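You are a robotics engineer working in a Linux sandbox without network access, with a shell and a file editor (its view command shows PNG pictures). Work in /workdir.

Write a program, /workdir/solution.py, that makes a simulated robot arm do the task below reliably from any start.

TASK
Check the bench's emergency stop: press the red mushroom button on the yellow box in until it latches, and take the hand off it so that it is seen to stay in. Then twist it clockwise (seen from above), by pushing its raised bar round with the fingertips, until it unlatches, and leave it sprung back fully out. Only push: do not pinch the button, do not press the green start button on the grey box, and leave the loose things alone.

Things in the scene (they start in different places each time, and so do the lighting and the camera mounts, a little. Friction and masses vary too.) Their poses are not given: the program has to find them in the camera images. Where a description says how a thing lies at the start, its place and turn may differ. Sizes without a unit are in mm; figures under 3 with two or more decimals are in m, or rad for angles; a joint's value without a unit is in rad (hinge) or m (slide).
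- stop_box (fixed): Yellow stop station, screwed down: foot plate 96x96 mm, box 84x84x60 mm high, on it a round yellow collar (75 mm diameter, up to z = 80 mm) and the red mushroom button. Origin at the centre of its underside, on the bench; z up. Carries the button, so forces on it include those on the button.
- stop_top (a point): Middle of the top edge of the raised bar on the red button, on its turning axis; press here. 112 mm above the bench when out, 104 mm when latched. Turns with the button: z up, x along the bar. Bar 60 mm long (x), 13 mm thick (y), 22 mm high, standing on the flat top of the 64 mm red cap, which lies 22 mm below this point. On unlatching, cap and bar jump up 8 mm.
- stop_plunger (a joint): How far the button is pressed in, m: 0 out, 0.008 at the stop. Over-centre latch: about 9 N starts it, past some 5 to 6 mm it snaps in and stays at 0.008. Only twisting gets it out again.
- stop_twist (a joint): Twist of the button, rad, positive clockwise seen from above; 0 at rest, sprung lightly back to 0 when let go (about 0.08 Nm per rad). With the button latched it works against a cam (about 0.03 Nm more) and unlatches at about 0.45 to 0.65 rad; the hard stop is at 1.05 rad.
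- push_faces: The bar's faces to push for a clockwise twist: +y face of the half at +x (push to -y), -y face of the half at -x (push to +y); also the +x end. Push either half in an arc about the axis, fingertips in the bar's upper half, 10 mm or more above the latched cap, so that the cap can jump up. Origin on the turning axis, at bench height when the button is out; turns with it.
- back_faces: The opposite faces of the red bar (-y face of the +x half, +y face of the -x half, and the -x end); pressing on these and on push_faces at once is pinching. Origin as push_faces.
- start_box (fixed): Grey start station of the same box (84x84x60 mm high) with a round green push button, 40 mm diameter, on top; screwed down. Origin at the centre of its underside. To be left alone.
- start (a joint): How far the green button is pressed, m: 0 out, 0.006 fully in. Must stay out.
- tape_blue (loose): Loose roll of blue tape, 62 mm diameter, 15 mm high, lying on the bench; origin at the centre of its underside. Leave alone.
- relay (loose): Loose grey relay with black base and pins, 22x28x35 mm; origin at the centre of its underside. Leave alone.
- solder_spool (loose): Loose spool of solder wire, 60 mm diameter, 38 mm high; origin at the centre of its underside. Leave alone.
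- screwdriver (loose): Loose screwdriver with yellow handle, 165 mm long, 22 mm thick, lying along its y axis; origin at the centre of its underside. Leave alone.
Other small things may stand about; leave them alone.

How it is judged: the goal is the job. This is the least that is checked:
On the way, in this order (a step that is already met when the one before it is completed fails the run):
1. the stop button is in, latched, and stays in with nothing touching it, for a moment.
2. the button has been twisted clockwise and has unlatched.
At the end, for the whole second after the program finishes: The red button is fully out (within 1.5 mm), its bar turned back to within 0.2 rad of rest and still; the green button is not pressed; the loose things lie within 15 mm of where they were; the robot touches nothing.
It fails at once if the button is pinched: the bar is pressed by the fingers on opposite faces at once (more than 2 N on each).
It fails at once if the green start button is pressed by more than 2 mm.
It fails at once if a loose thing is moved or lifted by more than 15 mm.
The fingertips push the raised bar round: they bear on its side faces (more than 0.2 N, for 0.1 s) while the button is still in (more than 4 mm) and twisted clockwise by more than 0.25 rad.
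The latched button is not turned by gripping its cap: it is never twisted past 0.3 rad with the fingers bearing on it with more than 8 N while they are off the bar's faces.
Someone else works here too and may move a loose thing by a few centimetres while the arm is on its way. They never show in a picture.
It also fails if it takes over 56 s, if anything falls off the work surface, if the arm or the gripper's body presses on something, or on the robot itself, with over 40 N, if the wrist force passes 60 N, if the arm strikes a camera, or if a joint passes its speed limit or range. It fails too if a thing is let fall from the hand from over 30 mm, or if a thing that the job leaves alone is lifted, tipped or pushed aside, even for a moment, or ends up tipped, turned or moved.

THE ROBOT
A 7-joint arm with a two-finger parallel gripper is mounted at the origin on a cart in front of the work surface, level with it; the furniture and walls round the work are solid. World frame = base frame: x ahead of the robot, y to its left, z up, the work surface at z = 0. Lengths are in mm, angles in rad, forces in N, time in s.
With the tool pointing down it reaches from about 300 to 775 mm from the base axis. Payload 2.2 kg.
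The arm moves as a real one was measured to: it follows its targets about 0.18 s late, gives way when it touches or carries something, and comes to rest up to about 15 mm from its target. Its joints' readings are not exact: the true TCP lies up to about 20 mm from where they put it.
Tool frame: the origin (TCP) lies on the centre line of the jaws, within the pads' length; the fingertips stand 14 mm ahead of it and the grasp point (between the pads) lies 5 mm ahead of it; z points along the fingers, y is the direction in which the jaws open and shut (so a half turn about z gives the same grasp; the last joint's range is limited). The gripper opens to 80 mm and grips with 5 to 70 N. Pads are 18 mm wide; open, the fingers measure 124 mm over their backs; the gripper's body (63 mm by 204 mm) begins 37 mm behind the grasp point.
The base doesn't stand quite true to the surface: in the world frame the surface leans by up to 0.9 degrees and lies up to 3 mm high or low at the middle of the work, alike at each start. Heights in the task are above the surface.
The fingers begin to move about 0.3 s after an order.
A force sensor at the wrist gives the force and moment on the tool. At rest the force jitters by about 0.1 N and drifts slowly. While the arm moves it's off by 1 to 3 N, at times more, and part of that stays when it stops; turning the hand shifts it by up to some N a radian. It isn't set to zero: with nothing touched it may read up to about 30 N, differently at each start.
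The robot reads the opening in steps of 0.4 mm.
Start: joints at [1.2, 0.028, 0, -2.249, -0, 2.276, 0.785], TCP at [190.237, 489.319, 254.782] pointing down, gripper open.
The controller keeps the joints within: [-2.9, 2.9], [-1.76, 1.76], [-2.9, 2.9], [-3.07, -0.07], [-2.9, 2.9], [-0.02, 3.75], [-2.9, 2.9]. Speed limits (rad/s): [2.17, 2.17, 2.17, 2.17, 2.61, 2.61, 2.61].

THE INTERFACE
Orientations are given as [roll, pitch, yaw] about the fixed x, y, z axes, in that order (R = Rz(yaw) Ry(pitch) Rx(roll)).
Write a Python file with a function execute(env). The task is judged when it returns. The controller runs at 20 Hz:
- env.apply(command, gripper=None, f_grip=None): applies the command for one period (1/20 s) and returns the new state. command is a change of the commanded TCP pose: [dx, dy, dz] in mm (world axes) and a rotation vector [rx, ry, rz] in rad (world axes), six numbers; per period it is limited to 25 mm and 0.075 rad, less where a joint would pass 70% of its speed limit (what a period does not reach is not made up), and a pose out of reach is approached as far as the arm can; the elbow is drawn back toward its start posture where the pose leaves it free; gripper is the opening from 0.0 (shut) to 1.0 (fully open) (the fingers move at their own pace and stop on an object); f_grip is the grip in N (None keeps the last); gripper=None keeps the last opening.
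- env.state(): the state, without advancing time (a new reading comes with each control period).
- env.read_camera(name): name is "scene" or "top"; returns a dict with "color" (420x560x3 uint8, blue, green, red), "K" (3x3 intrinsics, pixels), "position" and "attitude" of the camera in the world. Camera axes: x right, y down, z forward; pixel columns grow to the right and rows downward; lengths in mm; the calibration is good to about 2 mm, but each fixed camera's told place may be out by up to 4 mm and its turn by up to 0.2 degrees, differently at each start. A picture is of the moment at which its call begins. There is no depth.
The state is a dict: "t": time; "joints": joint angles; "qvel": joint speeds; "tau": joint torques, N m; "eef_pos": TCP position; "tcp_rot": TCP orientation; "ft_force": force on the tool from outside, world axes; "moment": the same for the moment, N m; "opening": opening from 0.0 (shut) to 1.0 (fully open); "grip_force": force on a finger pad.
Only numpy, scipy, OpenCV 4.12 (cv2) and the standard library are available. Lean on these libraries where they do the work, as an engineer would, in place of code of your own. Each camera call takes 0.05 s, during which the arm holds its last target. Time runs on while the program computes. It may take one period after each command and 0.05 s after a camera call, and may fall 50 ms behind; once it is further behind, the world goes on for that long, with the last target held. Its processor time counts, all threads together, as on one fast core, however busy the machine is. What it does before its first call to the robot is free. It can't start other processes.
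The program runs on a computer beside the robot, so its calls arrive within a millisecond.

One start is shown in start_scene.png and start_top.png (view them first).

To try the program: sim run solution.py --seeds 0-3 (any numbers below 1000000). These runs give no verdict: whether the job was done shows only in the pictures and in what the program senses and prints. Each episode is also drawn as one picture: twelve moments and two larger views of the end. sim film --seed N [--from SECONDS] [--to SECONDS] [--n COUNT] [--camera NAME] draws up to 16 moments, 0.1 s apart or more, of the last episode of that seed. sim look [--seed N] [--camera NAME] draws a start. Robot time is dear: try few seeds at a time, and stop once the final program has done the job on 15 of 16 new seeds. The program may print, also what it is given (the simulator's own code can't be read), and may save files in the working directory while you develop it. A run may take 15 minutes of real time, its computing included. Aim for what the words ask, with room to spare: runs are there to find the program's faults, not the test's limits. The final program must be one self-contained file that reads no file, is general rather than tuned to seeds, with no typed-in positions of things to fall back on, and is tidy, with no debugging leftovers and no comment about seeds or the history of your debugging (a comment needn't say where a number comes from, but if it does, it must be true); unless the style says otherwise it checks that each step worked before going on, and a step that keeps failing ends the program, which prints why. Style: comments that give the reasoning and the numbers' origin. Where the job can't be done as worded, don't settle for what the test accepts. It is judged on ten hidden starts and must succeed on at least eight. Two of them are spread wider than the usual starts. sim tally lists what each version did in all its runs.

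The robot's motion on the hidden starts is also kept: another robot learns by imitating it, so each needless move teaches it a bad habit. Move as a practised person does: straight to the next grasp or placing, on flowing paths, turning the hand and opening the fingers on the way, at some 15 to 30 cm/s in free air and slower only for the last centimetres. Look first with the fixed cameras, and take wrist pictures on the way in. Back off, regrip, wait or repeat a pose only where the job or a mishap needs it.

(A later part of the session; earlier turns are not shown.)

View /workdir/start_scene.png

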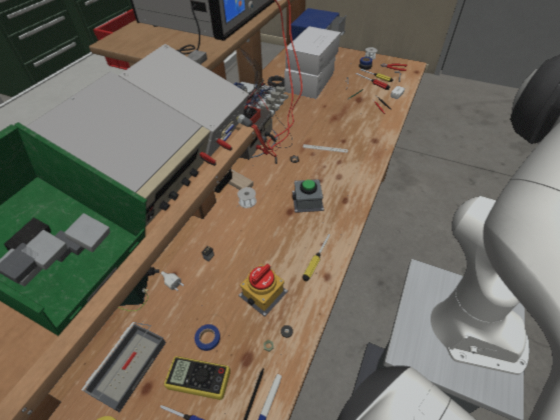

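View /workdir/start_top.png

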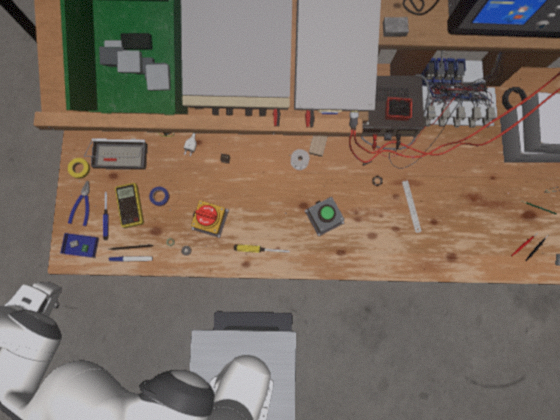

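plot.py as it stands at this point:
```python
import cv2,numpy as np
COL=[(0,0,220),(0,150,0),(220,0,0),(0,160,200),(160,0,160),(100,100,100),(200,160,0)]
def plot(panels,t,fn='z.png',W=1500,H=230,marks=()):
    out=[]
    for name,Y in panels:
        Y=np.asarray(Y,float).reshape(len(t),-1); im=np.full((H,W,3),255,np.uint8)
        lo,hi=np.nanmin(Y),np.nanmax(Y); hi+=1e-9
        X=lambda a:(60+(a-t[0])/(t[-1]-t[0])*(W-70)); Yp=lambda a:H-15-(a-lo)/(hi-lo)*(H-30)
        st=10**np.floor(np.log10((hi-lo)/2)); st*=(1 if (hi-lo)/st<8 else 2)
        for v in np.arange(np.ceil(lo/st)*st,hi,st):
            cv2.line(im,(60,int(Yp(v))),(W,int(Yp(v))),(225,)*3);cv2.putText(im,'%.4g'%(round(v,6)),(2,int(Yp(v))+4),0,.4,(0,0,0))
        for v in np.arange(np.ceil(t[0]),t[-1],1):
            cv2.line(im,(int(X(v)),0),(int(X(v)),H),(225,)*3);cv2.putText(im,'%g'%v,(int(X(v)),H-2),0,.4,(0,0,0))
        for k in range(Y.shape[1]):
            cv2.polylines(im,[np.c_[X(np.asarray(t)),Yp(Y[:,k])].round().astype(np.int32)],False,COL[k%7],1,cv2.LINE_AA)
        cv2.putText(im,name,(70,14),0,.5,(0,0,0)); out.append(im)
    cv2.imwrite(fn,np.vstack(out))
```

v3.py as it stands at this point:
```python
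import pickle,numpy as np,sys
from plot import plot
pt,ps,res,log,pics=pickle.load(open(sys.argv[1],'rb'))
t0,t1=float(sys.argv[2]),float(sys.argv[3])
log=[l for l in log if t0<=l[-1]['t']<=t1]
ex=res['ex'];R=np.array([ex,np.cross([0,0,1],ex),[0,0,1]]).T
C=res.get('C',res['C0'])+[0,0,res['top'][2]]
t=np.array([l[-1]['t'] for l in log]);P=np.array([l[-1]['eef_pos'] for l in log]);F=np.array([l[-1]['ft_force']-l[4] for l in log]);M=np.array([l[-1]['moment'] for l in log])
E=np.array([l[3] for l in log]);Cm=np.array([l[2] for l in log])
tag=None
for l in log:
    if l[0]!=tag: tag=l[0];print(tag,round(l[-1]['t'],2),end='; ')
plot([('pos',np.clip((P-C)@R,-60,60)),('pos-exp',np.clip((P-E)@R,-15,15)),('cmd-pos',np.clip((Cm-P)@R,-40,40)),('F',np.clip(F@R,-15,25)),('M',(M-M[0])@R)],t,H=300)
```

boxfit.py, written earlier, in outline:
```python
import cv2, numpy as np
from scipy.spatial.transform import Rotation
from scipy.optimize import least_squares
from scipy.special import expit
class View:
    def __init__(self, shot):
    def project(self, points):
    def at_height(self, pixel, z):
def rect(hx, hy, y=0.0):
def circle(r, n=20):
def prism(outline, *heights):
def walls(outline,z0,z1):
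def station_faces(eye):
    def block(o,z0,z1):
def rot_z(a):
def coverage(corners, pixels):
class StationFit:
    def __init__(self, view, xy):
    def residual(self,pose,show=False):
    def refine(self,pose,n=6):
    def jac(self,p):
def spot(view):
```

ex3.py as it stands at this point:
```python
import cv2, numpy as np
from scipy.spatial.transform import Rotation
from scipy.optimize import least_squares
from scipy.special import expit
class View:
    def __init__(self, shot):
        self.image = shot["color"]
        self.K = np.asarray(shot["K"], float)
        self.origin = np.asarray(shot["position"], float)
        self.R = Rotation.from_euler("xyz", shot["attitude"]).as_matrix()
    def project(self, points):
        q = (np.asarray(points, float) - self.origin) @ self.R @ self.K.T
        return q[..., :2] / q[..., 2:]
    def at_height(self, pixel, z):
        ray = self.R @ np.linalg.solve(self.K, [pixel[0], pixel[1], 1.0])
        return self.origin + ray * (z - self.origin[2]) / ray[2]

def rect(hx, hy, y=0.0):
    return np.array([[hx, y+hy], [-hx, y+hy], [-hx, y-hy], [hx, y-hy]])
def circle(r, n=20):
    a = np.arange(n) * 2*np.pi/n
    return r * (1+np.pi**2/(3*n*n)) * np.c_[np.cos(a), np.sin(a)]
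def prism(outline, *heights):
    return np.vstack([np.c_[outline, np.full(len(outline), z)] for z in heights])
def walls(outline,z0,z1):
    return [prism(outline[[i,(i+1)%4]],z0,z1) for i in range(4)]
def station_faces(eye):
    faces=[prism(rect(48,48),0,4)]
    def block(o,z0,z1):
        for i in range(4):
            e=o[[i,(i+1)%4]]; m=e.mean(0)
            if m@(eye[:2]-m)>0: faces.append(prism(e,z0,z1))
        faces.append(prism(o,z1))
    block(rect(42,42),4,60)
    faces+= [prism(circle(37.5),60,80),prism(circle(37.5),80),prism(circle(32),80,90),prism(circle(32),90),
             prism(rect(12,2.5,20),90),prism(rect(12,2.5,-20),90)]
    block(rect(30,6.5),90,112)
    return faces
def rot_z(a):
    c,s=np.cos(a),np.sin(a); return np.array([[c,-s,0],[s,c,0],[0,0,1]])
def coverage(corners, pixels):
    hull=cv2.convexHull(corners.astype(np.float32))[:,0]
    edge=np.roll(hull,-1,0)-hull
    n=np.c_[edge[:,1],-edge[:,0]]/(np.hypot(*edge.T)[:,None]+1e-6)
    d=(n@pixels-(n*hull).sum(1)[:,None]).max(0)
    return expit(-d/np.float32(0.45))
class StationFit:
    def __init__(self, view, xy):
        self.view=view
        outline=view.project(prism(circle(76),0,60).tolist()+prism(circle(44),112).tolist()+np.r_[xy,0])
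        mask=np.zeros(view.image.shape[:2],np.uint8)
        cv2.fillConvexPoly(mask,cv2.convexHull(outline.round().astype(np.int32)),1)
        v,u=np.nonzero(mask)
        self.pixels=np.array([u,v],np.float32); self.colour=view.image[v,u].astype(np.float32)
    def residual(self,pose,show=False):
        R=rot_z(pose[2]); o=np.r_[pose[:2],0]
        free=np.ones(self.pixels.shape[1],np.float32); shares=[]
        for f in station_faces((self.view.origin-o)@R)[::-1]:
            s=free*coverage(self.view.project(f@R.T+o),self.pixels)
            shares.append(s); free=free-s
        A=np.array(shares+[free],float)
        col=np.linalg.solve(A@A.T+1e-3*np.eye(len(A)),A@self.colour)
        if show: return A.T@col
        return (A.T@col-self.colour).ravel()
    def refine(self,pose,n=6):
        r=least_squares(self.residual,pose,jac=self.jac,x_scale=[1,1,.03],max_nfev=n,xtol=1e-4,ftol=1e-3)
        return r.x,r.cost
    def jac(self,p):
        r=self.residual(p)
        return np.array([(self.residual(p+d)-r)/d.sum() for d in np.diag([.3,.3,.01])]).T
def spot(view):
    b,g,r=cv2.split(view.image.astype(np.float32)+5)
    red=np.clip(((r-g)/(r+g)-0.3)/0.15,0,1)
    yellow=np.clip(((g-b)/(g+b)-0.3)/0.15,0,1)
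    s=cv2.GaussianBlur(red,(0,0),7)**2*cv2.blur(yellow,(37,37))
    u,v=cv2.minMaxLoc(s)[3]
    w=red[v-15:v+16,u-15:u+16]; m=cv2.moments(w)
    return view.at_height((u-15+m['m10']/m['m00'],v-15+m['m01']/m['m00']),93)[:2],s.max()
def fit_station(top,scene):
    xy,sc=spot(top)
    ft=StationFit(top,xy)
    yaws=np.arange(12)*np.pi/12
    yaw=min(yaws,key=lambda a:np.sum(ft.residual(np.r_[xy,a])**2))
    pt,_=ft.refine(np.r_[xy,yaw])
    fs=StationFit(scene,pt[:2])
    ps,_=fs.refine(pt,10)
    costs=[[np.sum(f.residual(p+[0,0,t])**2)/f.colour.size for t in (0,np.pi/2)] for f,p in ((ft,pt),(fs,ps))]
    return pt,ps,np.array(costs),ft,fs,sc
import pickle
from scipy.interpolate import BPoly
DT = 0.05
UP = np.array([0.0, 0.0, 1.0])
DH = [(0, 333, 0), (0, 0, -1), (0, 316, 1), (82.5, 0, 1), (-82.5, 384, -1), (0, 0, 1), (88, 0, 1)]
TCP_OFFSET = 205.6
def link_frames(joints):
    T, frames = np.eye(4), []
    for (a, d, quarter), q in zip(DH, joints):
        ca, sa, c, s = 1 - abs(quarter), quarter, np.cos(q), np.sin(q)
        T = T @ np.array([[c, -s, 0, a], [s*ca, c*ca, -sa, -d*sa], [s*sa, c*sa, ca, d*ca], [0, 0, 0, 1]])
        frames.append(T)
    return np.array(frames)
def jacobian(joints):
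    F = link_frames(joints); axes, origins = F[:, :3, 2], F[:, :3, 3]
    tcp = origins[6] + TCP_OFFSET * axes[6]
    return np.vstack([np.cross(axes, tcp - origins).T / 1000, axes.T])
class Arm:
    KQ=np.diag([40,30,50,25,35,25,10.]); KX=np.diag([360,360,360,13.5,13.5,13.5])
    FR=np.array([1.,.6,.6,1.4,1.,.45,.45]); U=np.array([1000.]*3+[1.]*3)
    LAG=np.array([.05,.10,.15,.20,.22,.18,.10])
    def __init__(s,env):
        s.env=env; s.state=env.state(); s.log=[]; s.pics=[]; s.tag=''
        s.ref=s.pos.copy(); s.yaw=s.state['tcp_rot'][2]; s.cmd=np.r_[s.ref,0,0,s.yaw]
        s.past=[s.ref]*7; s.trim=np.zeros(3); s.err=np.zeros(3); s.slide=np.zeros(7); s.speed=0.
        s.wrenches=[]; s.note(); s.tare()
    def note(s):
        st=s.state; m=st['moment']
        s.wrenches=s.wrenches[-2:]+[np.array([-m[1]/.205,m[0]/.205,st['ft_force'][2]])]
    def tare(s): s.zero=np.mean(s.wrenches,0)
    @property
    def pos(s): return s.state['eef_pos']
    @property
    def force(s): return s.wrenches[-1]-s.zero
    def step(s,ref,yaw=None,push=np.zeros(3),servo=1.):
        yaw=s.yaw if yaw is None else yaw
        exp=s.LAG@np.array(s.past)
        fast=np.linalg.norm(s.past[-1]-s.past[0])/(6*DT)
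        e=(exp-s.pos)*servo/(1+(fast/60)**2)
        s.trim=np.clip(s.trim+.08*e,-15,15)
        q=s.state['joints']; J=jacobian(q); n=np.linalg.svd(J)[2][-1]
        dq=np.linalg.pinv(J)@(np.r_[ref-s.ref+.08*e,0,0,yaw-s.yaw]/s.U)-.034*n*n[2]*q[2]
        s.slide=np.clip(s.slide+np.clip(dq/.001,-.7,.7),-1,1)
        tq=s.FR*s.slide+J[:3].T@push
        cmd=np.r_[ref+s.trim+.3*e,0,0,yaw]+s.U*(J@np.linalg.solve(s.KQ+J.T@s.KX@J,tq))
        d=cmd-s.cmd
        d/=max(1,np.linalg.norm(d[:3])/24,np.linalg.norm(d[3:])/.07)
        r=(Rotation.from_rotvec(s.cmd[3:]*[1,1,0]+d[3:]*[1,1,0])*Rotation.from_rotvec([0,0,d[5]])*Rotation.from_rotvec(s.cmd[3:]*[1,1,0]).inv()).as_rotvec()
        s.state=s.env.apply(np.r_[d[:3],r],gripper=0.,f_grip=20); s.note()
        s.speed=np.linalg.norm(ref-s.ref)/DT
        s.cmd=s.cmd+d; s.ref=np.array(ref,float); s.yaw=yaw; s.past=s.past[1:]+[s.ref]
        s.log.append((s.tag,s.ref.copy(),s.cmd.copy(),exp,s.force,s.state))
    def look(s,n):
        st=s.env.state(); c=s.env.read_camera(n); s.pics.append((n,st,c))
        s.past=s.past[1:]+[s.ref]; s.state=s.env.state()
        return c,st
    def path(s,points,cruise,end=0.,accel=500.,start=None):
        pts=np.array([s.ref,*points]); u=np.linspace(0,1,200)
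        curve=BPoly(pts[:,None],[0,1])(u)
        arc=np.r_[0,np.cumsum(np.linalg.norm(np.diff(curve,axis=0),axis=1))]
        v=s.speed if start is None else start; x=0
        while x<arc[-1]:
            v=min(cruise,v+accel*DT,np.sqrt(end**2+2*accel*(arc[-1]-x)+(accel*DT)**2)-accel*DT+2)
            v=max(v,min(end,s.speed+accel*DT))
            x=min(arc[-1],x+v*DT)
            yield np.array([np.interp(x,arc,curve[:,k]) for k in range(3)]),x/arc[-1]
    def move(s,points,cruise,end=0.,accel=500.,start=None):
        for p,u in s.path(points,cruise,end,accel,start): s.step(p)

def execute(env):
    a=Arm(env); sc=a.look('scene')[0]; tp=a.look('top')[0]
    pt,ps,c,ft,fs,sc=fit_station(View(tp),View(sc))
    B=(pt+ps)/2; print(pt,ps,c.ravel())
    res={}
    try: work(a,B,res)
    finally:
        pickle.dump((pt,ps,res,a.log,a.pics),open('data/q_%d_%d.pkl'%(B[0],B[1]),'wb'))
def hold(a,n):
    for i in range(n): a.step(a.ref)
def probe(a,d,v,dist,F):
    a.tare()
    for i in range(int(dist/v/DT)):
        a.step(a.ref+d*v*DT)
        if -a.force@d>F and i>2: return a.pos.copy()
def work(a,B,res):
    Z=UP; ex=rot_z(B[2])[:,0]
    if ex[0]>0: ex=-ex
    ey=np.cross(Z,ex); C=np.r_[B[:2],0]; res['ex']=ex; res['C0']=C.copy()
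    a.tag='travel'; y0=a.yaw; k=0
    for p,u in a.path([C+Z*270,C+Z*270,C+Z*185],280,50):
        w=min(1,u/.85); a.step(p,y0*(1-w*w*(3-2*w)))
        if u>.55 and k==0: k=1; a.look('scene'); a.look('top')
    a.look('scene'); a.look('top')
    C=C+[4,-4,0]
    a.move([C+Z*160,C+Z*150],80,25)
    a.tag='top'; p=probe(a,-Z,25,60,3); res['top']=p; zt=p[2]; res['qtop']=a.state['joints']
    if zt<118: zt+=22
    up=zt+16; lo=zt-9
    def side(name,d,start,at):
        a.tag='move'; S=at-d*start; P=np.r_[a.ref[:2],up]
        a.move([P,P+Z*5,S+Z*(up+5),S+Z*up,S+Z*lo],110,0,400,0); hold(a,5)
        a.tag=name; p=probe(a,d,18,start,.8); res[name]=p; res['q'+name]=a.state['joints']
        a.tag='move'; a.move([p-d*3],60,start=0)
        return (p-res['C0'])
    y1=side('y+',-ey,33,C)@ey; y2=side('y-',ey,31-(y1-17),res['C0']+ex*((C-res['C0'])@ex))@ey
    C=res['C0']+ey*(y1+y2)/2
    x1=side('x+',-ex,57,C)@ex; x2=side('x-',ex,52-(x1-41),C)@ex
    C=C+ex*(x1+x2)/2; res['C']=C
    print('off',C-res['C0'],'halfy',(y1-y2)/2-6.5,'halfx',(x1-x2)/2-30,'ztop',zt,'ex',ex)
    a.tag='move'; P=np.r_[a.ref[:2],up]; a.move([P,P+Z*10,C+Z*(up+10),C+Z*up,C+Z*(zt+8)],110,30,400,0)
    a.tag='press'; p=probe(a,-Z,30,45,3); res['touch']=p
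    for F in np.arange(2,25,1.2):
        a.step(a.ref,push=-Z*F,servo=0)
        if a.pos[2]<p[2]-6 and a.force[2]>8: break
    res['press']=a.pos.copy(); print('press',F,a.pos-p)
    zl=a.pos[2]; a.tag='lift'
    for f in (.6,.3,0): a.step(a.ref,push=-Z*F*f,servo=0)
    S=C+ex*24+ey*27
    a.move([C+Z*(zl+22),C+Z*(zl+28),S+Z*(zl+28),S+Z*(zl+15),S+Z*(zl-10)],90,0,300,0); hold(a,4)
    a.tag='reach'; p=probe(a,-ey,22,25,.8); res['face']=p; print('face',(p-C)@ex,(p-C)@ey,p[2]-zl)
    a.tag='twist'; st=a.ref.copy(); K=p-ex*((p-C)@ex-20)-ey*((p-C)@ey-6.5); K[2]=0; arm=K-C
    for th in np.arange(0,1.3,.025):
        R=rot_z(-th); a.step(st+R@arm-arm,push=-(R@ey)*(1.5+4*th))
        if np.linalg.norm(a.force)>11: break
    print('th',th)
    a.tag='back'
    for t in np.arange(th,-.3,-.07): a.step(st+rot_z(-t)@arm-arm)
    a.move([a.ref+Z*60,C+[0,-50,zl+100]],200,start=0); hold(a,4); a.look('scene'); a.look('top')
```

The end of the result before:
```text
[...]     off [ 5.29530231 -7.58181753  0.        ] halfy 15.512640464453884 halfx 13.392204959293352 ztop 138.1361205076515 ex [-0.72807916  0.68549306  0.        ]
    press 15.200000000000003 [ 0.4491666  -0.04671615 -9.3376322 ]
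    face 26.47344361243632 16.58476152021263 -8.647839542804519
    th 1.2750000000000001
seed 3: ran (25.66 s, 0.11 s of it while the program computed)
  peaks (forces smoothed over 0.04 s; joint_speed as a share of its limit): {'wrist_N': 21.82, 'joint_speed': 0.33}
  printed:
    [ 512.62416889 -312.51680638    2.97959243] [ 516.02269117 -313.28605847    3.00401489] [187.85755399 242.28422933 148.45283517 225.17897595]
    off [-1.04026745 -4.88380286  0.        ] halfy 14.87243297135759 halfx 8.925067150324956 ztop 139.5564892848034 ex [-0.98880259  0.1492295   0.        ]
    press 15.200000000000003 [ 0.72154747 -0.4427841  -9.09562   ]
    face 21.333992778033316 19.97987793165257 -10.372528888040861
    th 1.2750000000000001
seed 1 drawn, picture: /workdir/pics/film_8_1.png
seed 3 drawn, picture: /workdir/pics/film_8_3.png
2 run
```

```bash
cd /workdir; cat > v3.py <<'E'
import pickle,numpy as np,sys
from plot import plot
panels=[]
pt,ps,res,log,pics=pickle.load(open(sys.argv[1],'rb'))
t0,t1=float(sys.argv[2]),float(sys.argv[3])
log=[l for l in log if t0<=l[-1]['t']<=t1]
ex=res['ex'];R=np.array([ex,np.cross([0,0,1],ex),[0,0,1]]).T
C=res.get('C',res['C0'])+[0,0,res['top'][2]]
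t=np.array([l[-1]['t'] for l in log]);P=np.array([l[-1]['eef_pos'] for l in log]);F=np.array([l[4] for l in log]);M=np.array([l[-1]['moment'] for l in log]);F2=np.array([l[-1]['ft_force'] for l in log])
E=np.array([l[3] for l in log]);Cm=np.array([l[2][:3] for l in log])
tag=None
for l in log:
    if l[0]!=tag: tag=l[0];print(tag,round(l[-1]['t'],2),end='; ')
plot([('pos',np.clip((P-C)@R,-60,60)),('pos-exp',np.clip((P-E)@R,-15,15)),('F(m)',np.clip(F@R,-15,25)),('F',np.clip((F2-np.median(F2,0))@R,-15,25)),('Mz',(M-M[0])[:,2])],t,H=300,fn=sys.argv[4])
E
python3 v3.py data/q_643_-7.pkl 2 24 z.png; python3 v3.py data/q_514_-312.pkl 16 24.5 m.png
```

View /workdir/z.png

View /workdir/m.png

```text
travel 2.05; top 4.05; move 4.75; y+ 5.95; move 6.6; y- 8.15; move 8.6; x+ 10.35; move 11.75; x- 13.65; move 14.15; press 15.3; lift 16.45; reach 17.95; twist 18.55; back 21.15; move 16.01; press 16.36; lift 17.51; reach 19.01; twist 19.31; back 21.91;
```

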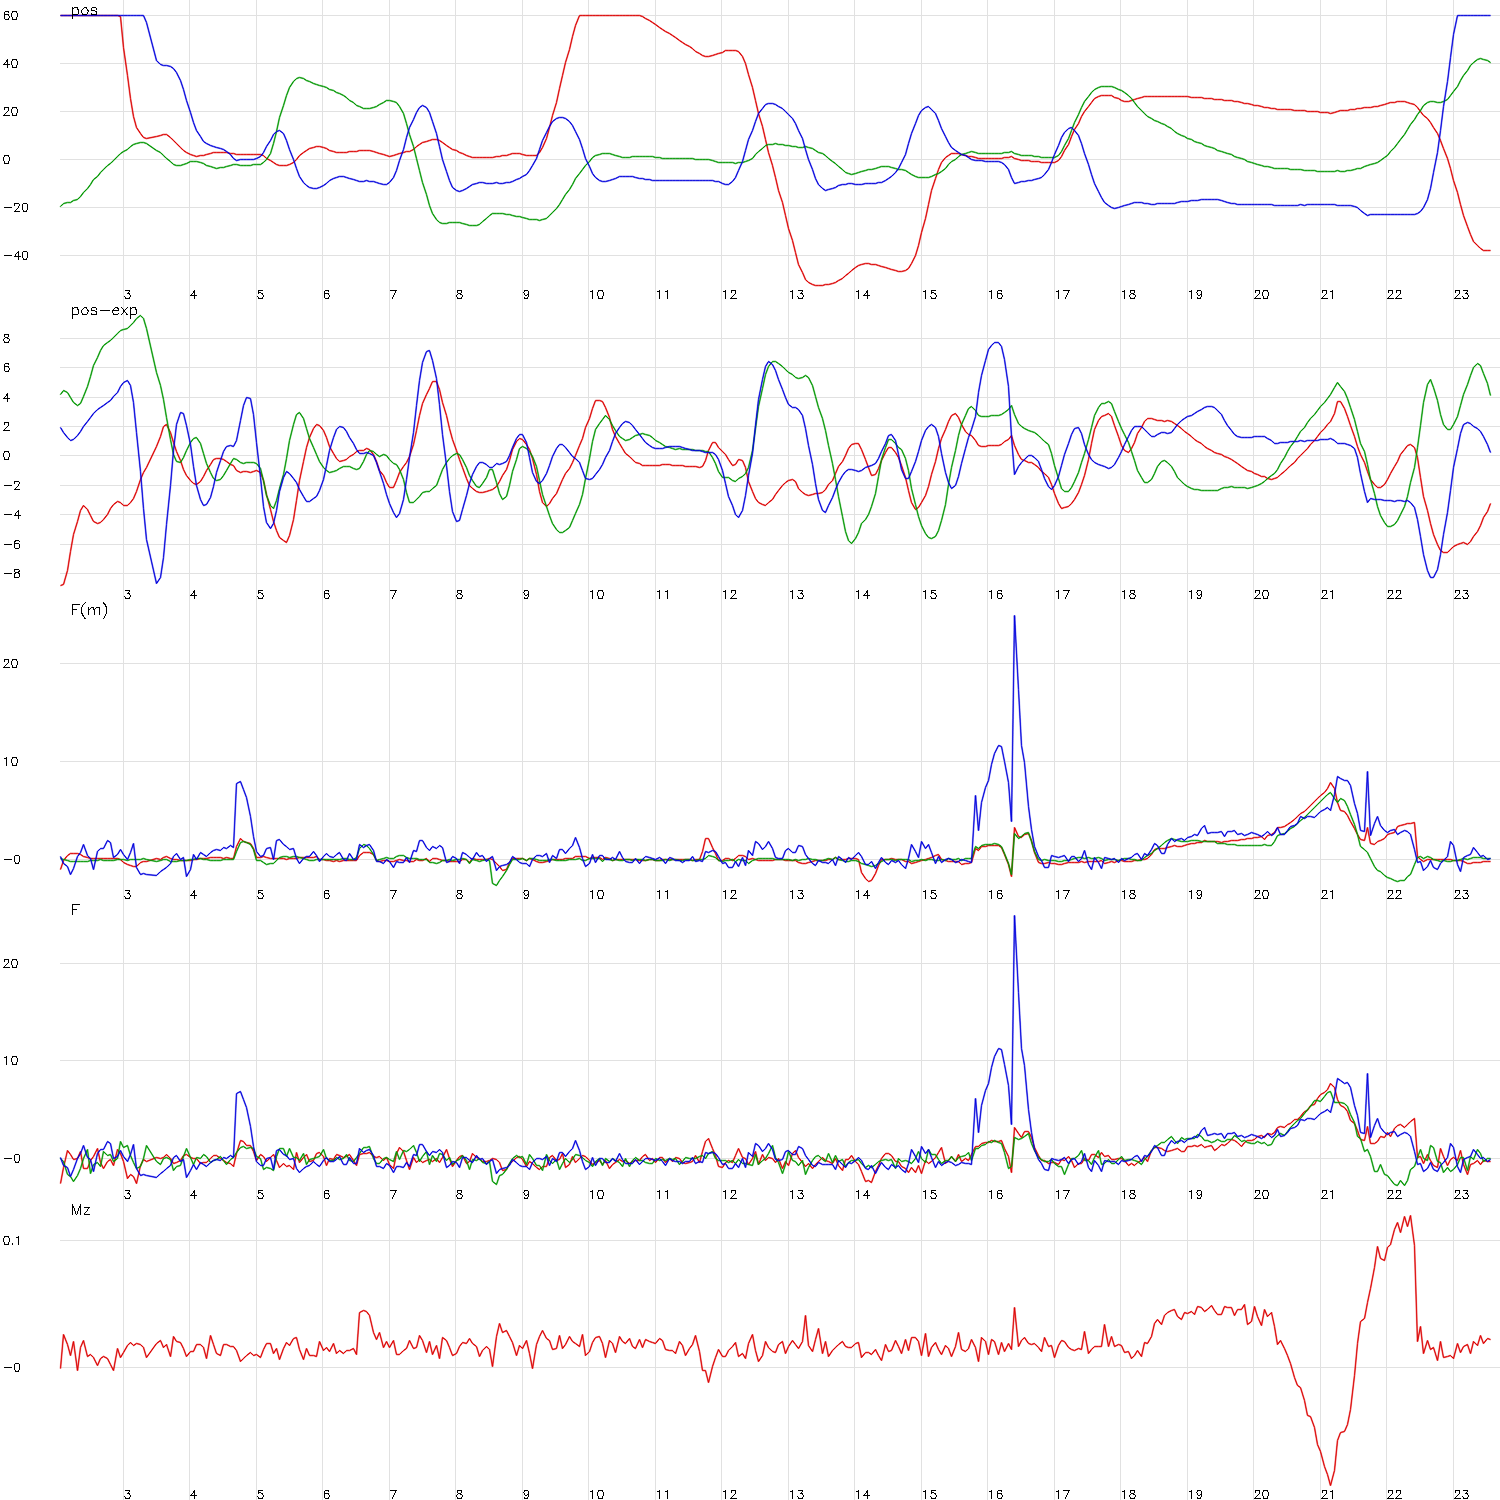

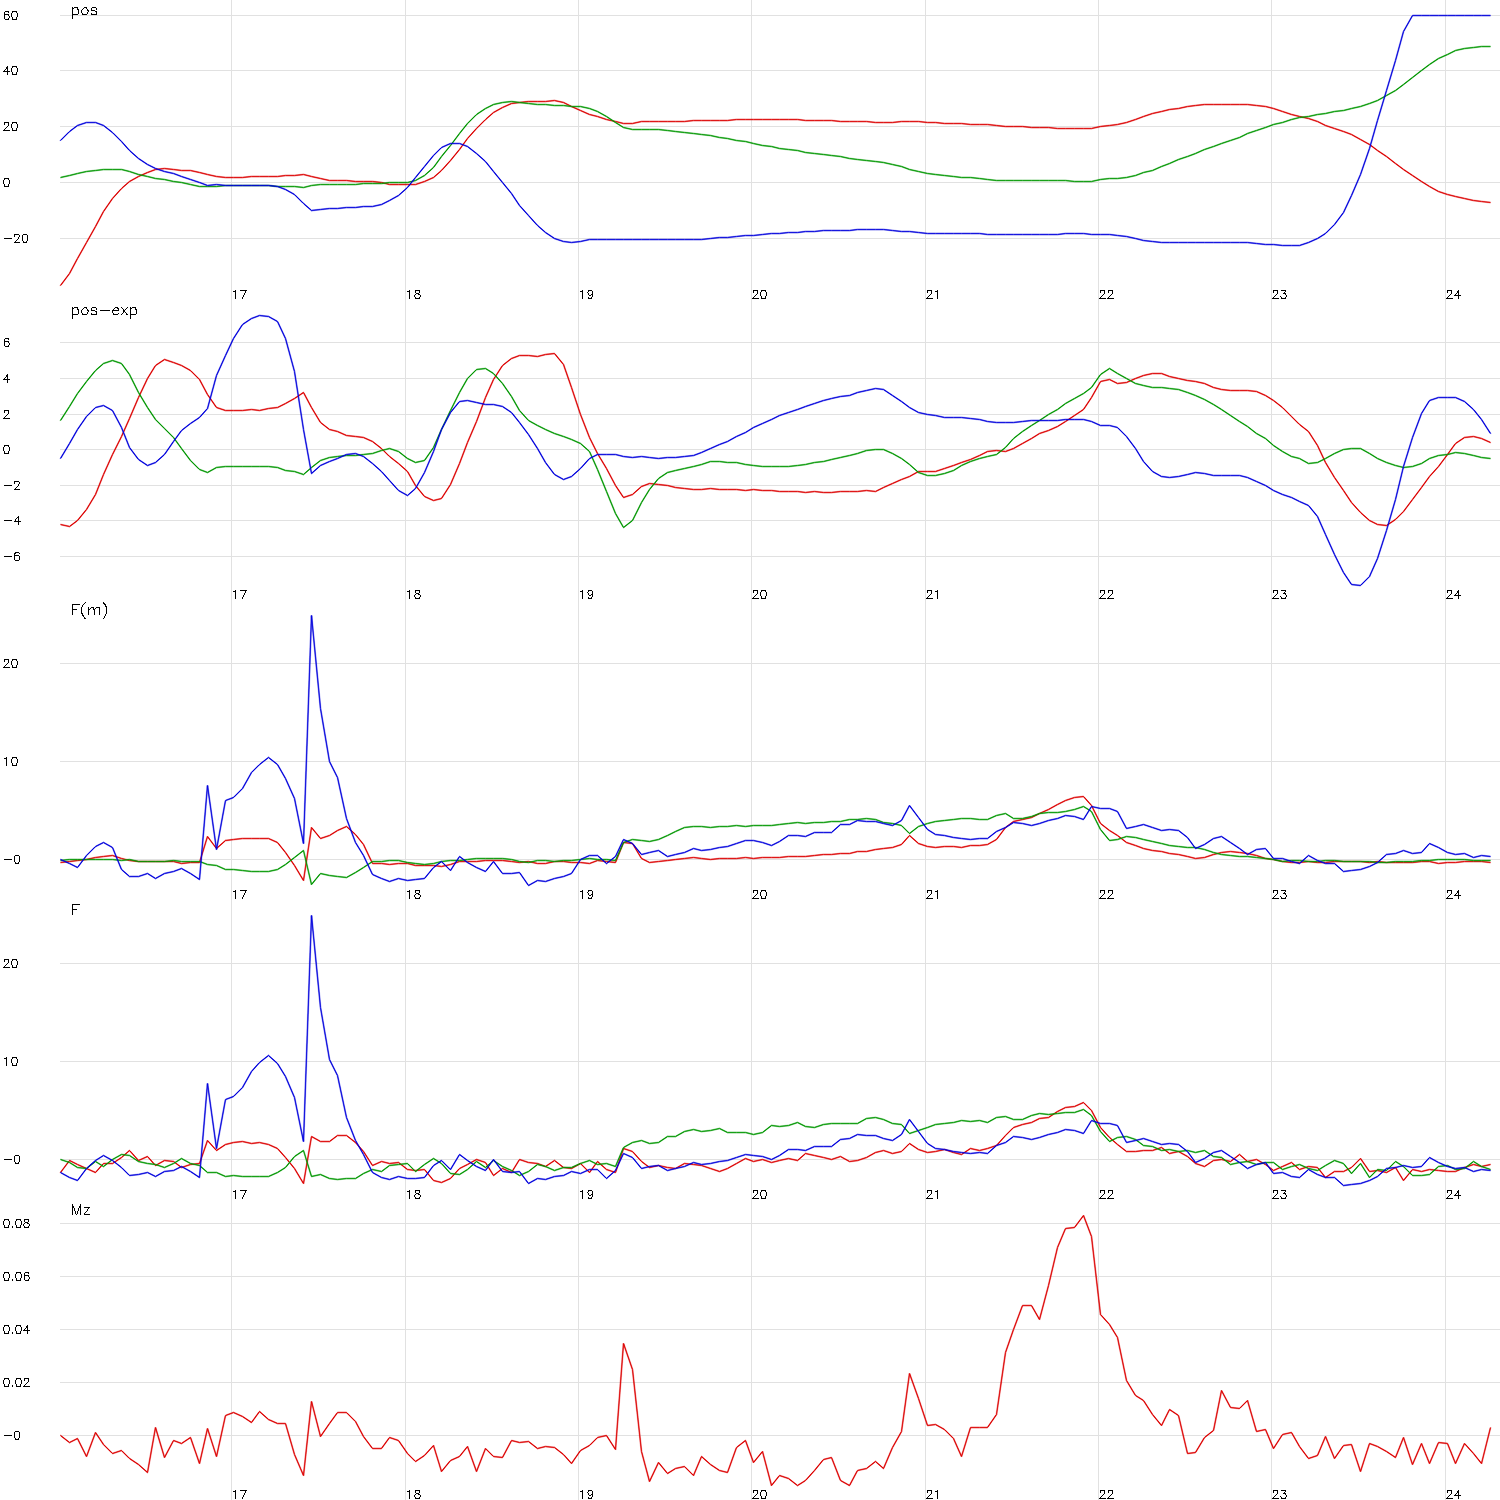

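```bash
cd /workdir; cat > tol.py <<'E'
import numpy as np
def outline(a=9,b=13):
    t=np.linspace(-1,1,27); o=np.ones_like(t)
    return np.vstack([np.c_[a*t,b*o],np.c_[a*t,-b*o],np.c_[a*o,b*t],np.c_[-a*o,b*t]])
O=outline()
def bar_angle(c,O=O):
    # most clockwise direction the bar is forced to by pusher at c (ccw angle); lever
    p=O+c; r=np.hypot(*p.T); m=(r<=30.7)
    if not m.any(): return None,None
    if r.min()<6.6: return -9,0
    ang=(np.arctan2(p[m,1],p[m,0])-np.arctan2(c[1],c[0])+np.pi)%(2*np.pi)-np.pi-np.arcsin(6.5/r[m])
    i=ang.argmin(); return ang[i]+np.arctan2(c[1],c[0]),np.sqrt(r[m][i]**2-42)
def phi_for(Rc,ang):
    ph=ang+np.arange(1.3,0,-.01)
    for p in ph:
        b,_=bar_angle(Rc*np.array([np.cos(p),np.sin(p)]))
        if ((b-ang+np.pi)%(2*np.pi)-np.pi)<=0: return p
for Rc in (27,29,31,33):
  for tgt in (.95,1.05):
    for E in (0,4,6,8):
        TH=[];L=[]
        for a in np.arange(0,np.pi,.15):
            p0=phi_for(Rc,a)+.3; p1=phi_for(Rc,a-tgt)
            for d in np.arange(0,6.28,.785):
                e=E*np.array([np.cos(d),np.sin(d)]); th=0;lev=99
                for p in np.arange(p0,p1,-.03):
                    b,l=bar_angle(Rc*np.array([np.cos(p),np.sin(p)])+e)
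                    if b is None: continue
                    t=-((b-a+np.pi)%(2*np.pi)-np.pi); 
                    if .3<t<.7: lev=min(lev,l)
                    th=max(th,t)
                TH.append(th);L.append(lev)
        TH=np.array(TH);print(Rc,tgt,E,'min th %.2f  frac<.67 %.3f  min lever %.1f'%(TH.min(),(TH<.67).mean(),min(L)))
E
python3 tol.py
cat > cap.py <<'E'
from boxfit import *
exec(open('motion.py').read().split('class Arm')[0])
from scipy.ndimage import map_coordinates
# centre (3), two semi-axis vectors, in link 6 frame
CAP=np.array([[88,72,0],[34,-6,0],[0,0,32.]])
A=np.arange(40)*np.pi/20
def rim(cap,T):
    P=cap[0]+np.cos(A)[:,None]*cap[1]+np.sin(A)[:,None]*cap[2]
    return P@T[:3,:3].T+T[:3,3]
def cap_edges(view,joints,cap=CAP,reach=16):
    px=view.project(rim(cap,link_frames(joints)[5]))
    t=np.roll(px,-1,0)-np.roll(px,1,0); n=np.c_[t[:,1],-t[:,0]]/np.hypot(*t.T)[:,None]
    n*=np.sign(np.sum(n*(px-px.mean(0))))
    grey=view.image.max(2).astype(np.float32)
    grey=np.log(cv2.GaussianBlur(grey,(0,0),.6)+10)
    def at(p): return map_coordinates(grey,[p[...,1],p[...,0]],order=1,mode='nearest')
    g=np.arange(-reach,reach+1); sh=np.stack(np.meshgrid(g,g),-1).reshape(-1,1,2)
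    inner=at(px-1.5*n+sh); 
    sc=np.clip(at(px+1.5*n+sh)-inner,-.4,.4).mean(1)-inner.std(1)
    px=px+sh[sc.argmax()]
    d=np.arange(-3,3.01,.25); pr=at(px[:,None]+d[:,None]*n[:,None])
    pr=np.exp(pr); gr=(pr[:,4:]-pr[:,:-4]); i=gr.argmax(1); ok=(gr.max(1)>.15*pr[:,0])&(i>0)&(i<gr.shape[1]-1)
    w=np.clip(gr-.6*gr.max(1,keepdims=True),0,None)*(abs(np.arange(gr.shape[1])-i[:,None])<=5)
    off=(w*d[2:-2]).sum(1)/(w.sum(1)+1e-9)
    return px+off[:,None]*n,n,ok,sc.max()
if __name__=='__main__':
    import pickle,glob,os
    cap=np.load('cap.npy') if os.path.exists('cap.npy') else CAP
    ims=[]
    for f in sorted(glob.glob('data/[pq]_*'))[-8:]:
        pics=pickle.load(open(f,'rb'))[-1]
        for nme,s,c in pics[2:6]:
            v=View(c); e,n,ok,sc=cap_edges(v,s['joints'],cap)
            u,w=e.mean(0).astype(int); h=36 if nme=='scene' else 24; z=216//h
            im=cv2.resize(cv2.copyMakeBorder(v.image,100,100,100,100,0)[w+100-h:w+100+h,u+100-h:u+100+h],None,fx=z,fy=z,interpolation=cv2.INTER_CUBIC)
            for p,k in zip(e,ok): cv2.circle(im,tuple(((p-[u-h,w-h]+.5)*z-.5).round().astype(int)),2,(0,255,0) if k else (0,0,255),-1)
            cv2.putText(im,'%.2f'%sc,(5,20),0,.7,(255,255,0),2); ims.append(im)
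    cv2.imwrite('z.png',np.vstack([np.hstack(ims[i:i+4]) for i in range(0,len(ims),4)]))
E
python3 cap.py
```

View /workdir/z.png

```text
27 0.95 0 min th 0.88  frac<.67 0.000  min lever 9.1
27 0.95 4 min th 0.57  frac<.67 0.060  min lever 3.2
27 0.95 6 min th 0.40  frac<.67 0.167  min lever 1.3
27 0.95 8 min th 0.00  frac<.67 0.351  min lever 1.4
27 1.05 0 min th 1.00  frac<.67 0.000  min lever 9.1
27 1.05 4 min th 0.65  frac<.67 0.006  min lever 3.2
27 1.05 6 min th 0.53  frac<.67 0.077  min lever 1.3
27 1.05 8 min th 0.00  frac<.67 0.202  min lever 1.4
29 0.95 0 min th 0.90  frac<.67 0.000  min lever 11.5
29 0.95 4 min th 0.60  frac<.67 0.024  min lever 6.6
29 0.95 6 min th 0.50  frac<.67 0.119  min lever 3.3
29 0.95 8 min th 0.38  frac<.67 0.244  min lever 1.4
29 1.05 0 min th 1.01  frac<.67 0.000  min lever 11.5
29 1.05 4 min th 0.73  frac<.67 0.000  min lever 6.6
29 1.05 6 min th 0.63  frac<.67 0.024  min lever 3.3
29 1.05 8 min th 0.50  frac<.67 0.083  min lever 1.4
31 0.95 0 min th 0.91  frac<.67 0.000  min lever 13.9
31 0.95 4 min th 0.66  frac<.67 0.006  min lever 9.2
31 0.95 6 min th 0.55  frac<.67 0.095  min lever 6.6
31 0.95 8 min th 0.47  frac<.67 0.220  min lever 3.3
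31 1.05 0 min th 1.01  frac<.67 0.000  min lever 13.9
31 1.05 4 min th 0.75  frac<.67 0.000  min lever 9.2
31 1.05 6 min th 0.65  frac<.67 0.012  min lever 6.6
31 1.05 8 min th 0.54  frac<.67 0.089  min lever 3.3
33 0.95 0 min th 0.90  frac<.67 0.000  min lever 16.2
33 0.95 4 min th 0.71  frac<.67 0.000  min lever 11.7
33 0.95 6 min th 0.54  frac<.67 0.054  min lever 9.2
33 0.95 8 min th 0.32  frac<.67 0.238  min lever 6.6
33 1.05 0 min th 1.00  frac<.67 0.000  min lever 16.2
33 1.05 4 min th 0.79  frac<.67 0.000  min lever 11.7
33 1.05 6 min th 0.61  frac<.67 0.006  min lever 9.2
33 1.05 8 min th 0.45  frac<.67 0.054  min lever 6.6
```

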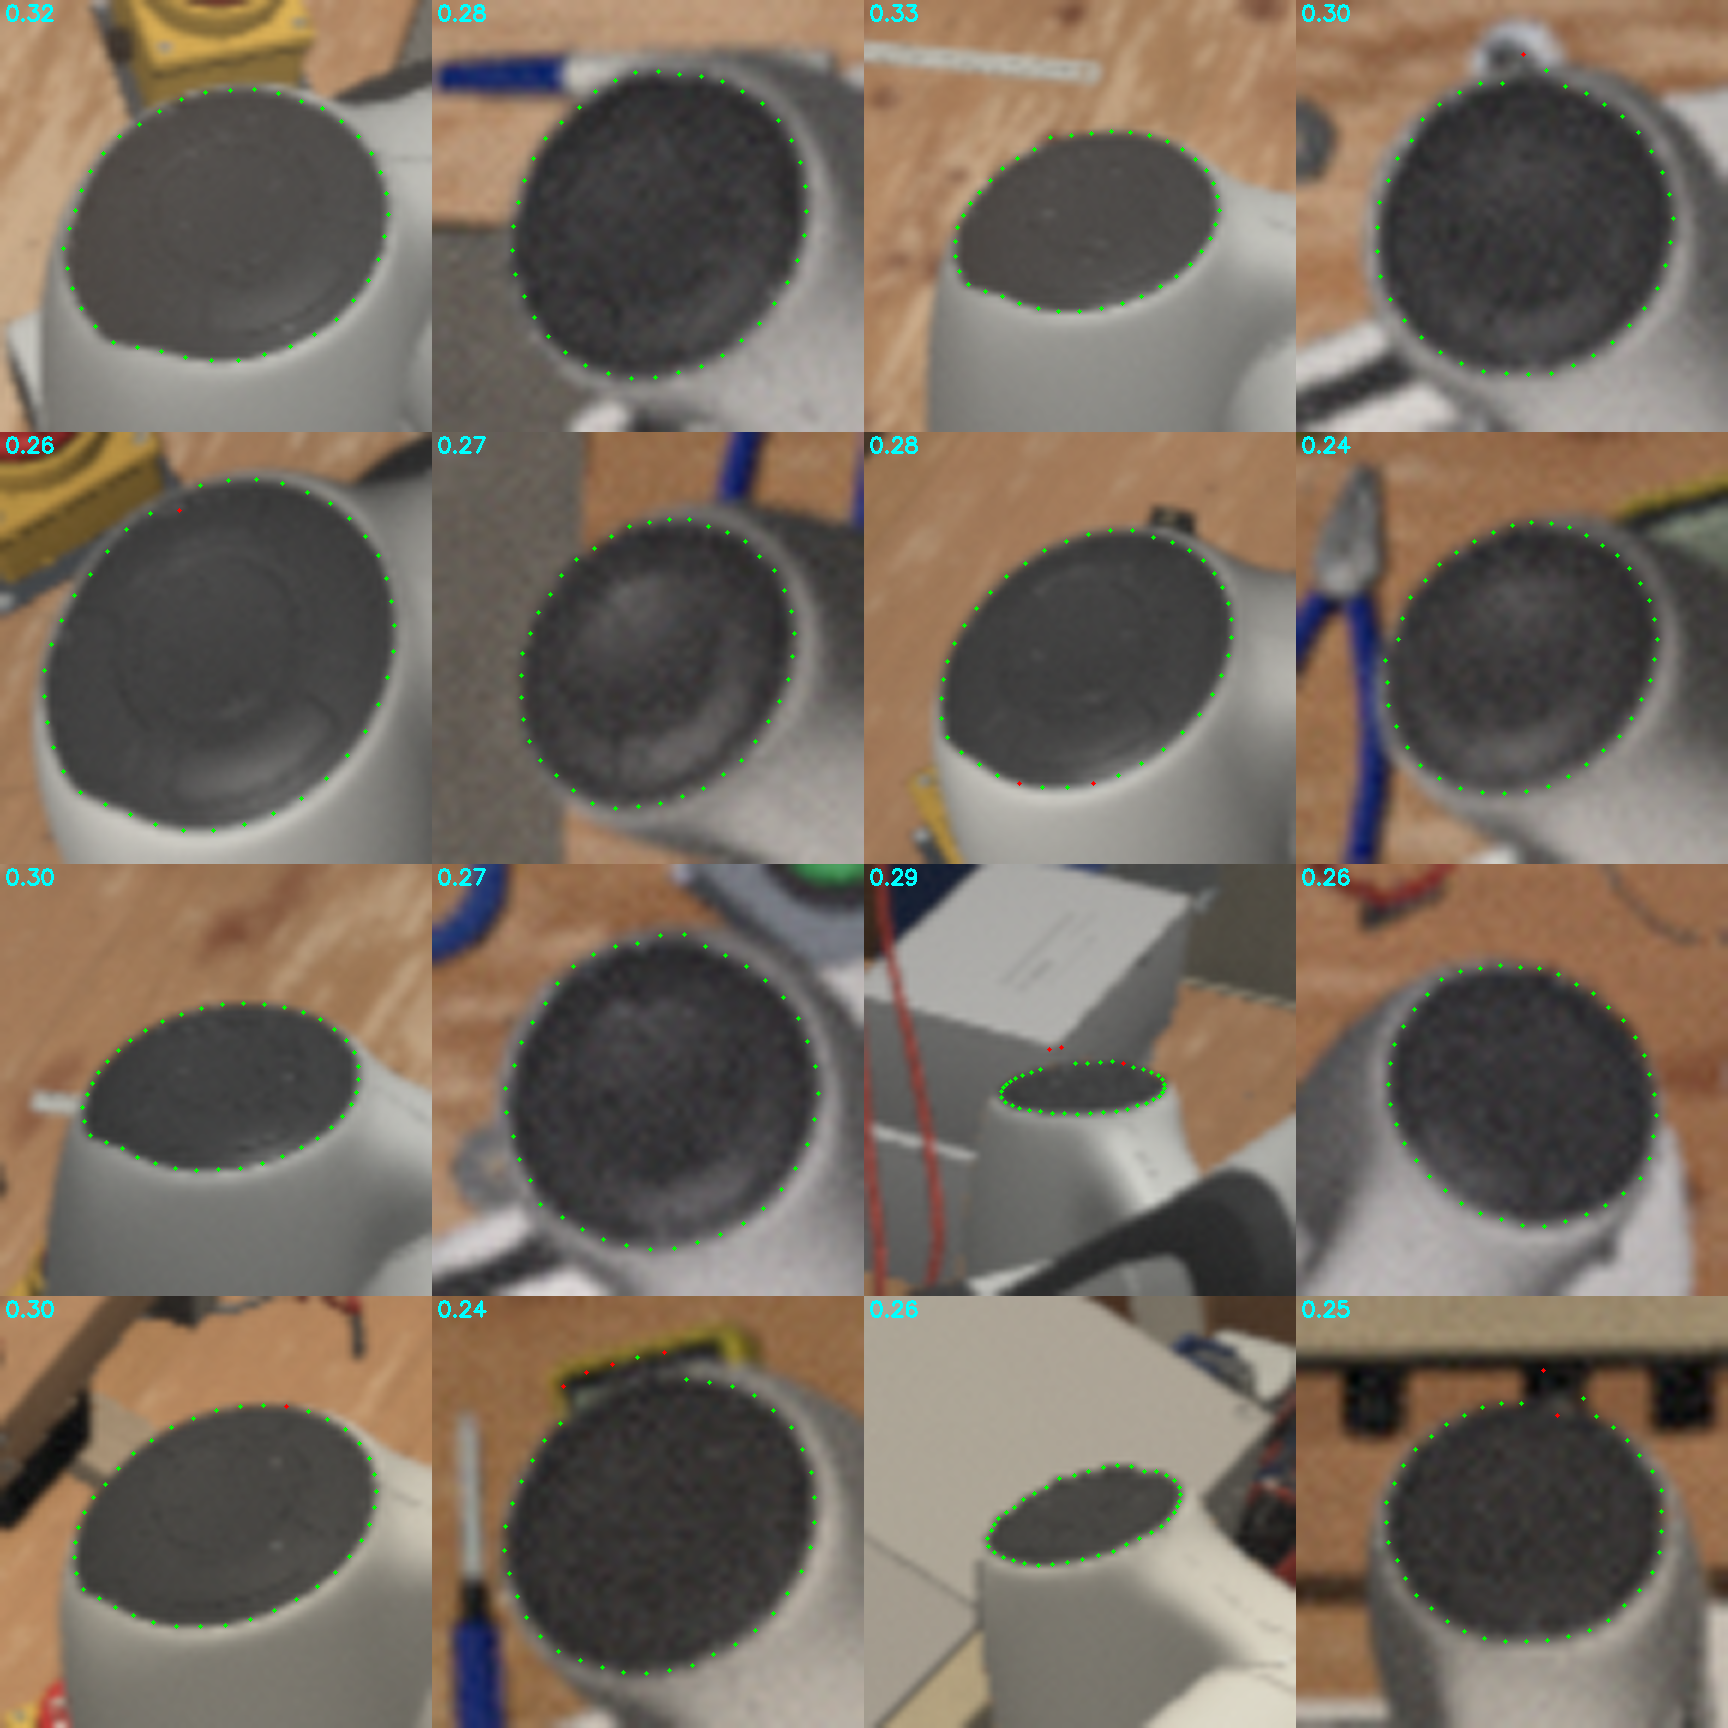

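```bash
cd /workdir; python3 - <<'E'
s=open('ex3.py').read()
s=s[:s.index("    S=C+ex*24+ey*27")]
s+='''    p0=pusher(ex,0.); p1=pusher(ex,1.0); S=C+p0+ey*9
    a.move([C+Z*(zl+24),C+Z*(zl+30),S+Z*(zl+30),S+Z*(zl+15),S+Z*(zl-9)],90,15,300,0)
    a.tag='reach'; z0=a.zero.copy()
    for i in range(22):
        a.step(a.ref-ey*22*DT)
        if a.force@ey>.8: break
    p=a.pos.copy(); res['face']=p; sh=(p-C-p0)@ey; print('face err',(p-C-p0)@ex,sh,p[2]-zl)
    a.tag='twist'; C=C+ey*sh; turn=np.arccos(p0@p1/32**2); push=np.zeros(3)
    off=a.ref-C-p0; th0=-(off@ey)/(p0@ex); off=a.ref-C-rot_z(-th0)@p0-Z*(zl-9)
    for th in np.r_[np.arange(th0+.035,turn,.035),[turn]*5]:
        push+=.3*(-.7*a.force-push); off*=.85
        a.step(C+rot_z(-th)@p0+Z*(zl-9)+off,push=push)
        if np.linalg.norm(a.force[:2])>11: break
    print('th',th,turn,'end err',a.pos-C-p1-Z*zl,a.force)
    a.tag='back'; bk=rot_z(-th)@np.cross(Z,p0)/32
    for p,u in a.path([a.ref+bk*12+Z*14,a.ref+bk*15+Z*60,C+[-20,-50,zl+100]],200,accel=400,start=0):
        push*=.6; a.step(p,push=push)
    hold(a,4); a.look('scene'); a.look('top')
def pusher(ex,twist):
    t=np.linspace(-1,1,27); o=np.ones_like(t)
    O=np.vstack([np.c_[9*t,13*o],np.c_[9*t,-13*o],np.c_[9*o,13*t],np.c_[-9*o,13*t]])
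    x=(rot_z(-twist)@ex); y=np.cross(UP,x)
    for ph in np.arange(1.2,0,-.01):
        c=32*(np.cos(ph)*x+np.sin(ph)*y); p=O+c[:2]
        if np.any((p@x[:2]<30)&(p@y[:2]<6.5)): return c
'''
s=s.replace("C=C+[4,-4,0]","C=C+[4,-6,0]")
open('ex4.py','w').write(s)
E
sim run ex4.py --seeds 4-7
```

```text
seed 4: ran (23.93 s, 0.13 s of it while the program computed)
  peaks (forces smoothed over 0.04 s; joint_speed as a share of its limit): {'wrist_N': 21.35, 'joint_speed': 0.34}
  printed:
    [ 483.89413261 -282.0354997     2.87765611] [ 486.94705655 -290.36914027    2.89956708] [160.07609711 207.47514365 120.7515782  194.46101624]
    off [ 4.42702253 -8.28870558  0.        ] halfy 15.148272381208258 halfx 9.841449730111108 ztop 138.32841069853725 ex [-0.96817059  0.25029124  0.        ]
    press 15.200000000000003 [ 1.12958279 -0.63122622 -8.42233378]
    face err 1.2109842070113457 0.343325372471081 -10.317602946438328
    th 1.1800000000000002 1.1800000000000002 end err [-0.65825695  0.6419589  -8.40724167] [-1.77079305 -1.33955302 -1.24499888]
seed 5: ran (23.56 s, 0.11 s of it while the program computed)
  peaks (forces smoothed over 0.04 s; joint_speed as a share of its limit): {'wrist_N': 21.51, 'joint_speed': 0.37}
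  printed:
    [ 440.53429315 -355.98683832    2.45149021] [ 444.6066434  -362.77570841    2.44256856] [213.35394469 259.94947641 241.38041325 351.93042194]
    off [-0.34619614 -6.2617087   0.        ] halfy 15.762932629973285 halfx 14.210614759436758 ztop 139.0456190639927 ex [-0.7683333   0.64004995  0.        ]
    press 15.200000000000003 [ 0.66389545 -0.55580195 -8.9583081 ]
    face err -0.04344048275364376 -2.432756652117965 -8.906673347043949
    th 1.2000000000000002 1.2000000000000002 end err [-1.74448425 -0.55412405 -7.29730256] [-3.38358927 -2.45824484  0.54999018]
seed 6: ran (22.95 s, 0.1 s of it while the program computed)
  peaks (forces smoothed over 0.04 s; joint_speed as a share of its limit): {'wrist_N': 19.36, 'joint_speed': 0.24}
  printed:
    [ 4.76281881e+02 -3.73378260e+01  1.08602045e-02] [ 4.81618559e+02 -3.52270789e+01  2.68296108e-02] [144.5525878  174.64862479 122.91607244 167.1870919 ]
    off [ 3.23467488 -5.69074998  0.        ] halfy 14.061071544107566 halfx 8.413856076073216 ztop 134.26445344159183 ex [-0.99982244 -0.01884379 -0.        ]
    press 14.000000000000002 [ 0.34592637 -0.12478513 -8.44420701]
    face err -0.75750919927231 -0.3781163753701582 -8.768199612808132
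    th 0.9299999999999997 0.9299999999999997 end err [ -1.74530878   1.11181517 -10.26464302] [-2.09041301 -1.04512529 -2.16693001]
seed 7: ran (22.51 s, 0.11 s of it while the program computed)
  peaks (forces smoothed over 0.04 s; joint_speed as a share of its limit): {'wrist_N': 20.45, 'joint_speed': 0.28}
  printed:
    [4.78319625e+02 2.17032581e+02 3.28920204e-01] [4.78679250e+02 2.19799300e+02 3.30599887e-01] [236.28294214 280.04520962 219.01301981 294.34820774]
    off [11.0143354  -1.31007827  0.        ] halfy 15.950920258933344 halfx 10.927725837543242 ztop 132.01026823841747 ex [-0.94612007 -0.32381601 -0.        ]
    press 14.000000000000002 [-0.76379249 -0.36584784 -9.24546089]
    face err 0.22624430986566024 -1.632653682576533 -9.078594472821294
    th 0.97 0.97 end err [-2.43769958 -0.09216728 -8.25991555] [ 0.17578113 -2.93339252 -0.36421837]
seed 4 drawn, picture: /workdir/pics/film_12_4.png
seed 5 drawn, picture: /workdir/pics/film_12_5.png
seed 6 drawn, picture: /workdir/pics/film_12_6.png
seed 7 drawn, picture: /workdir/pics/film_12_7.png
4 run
```

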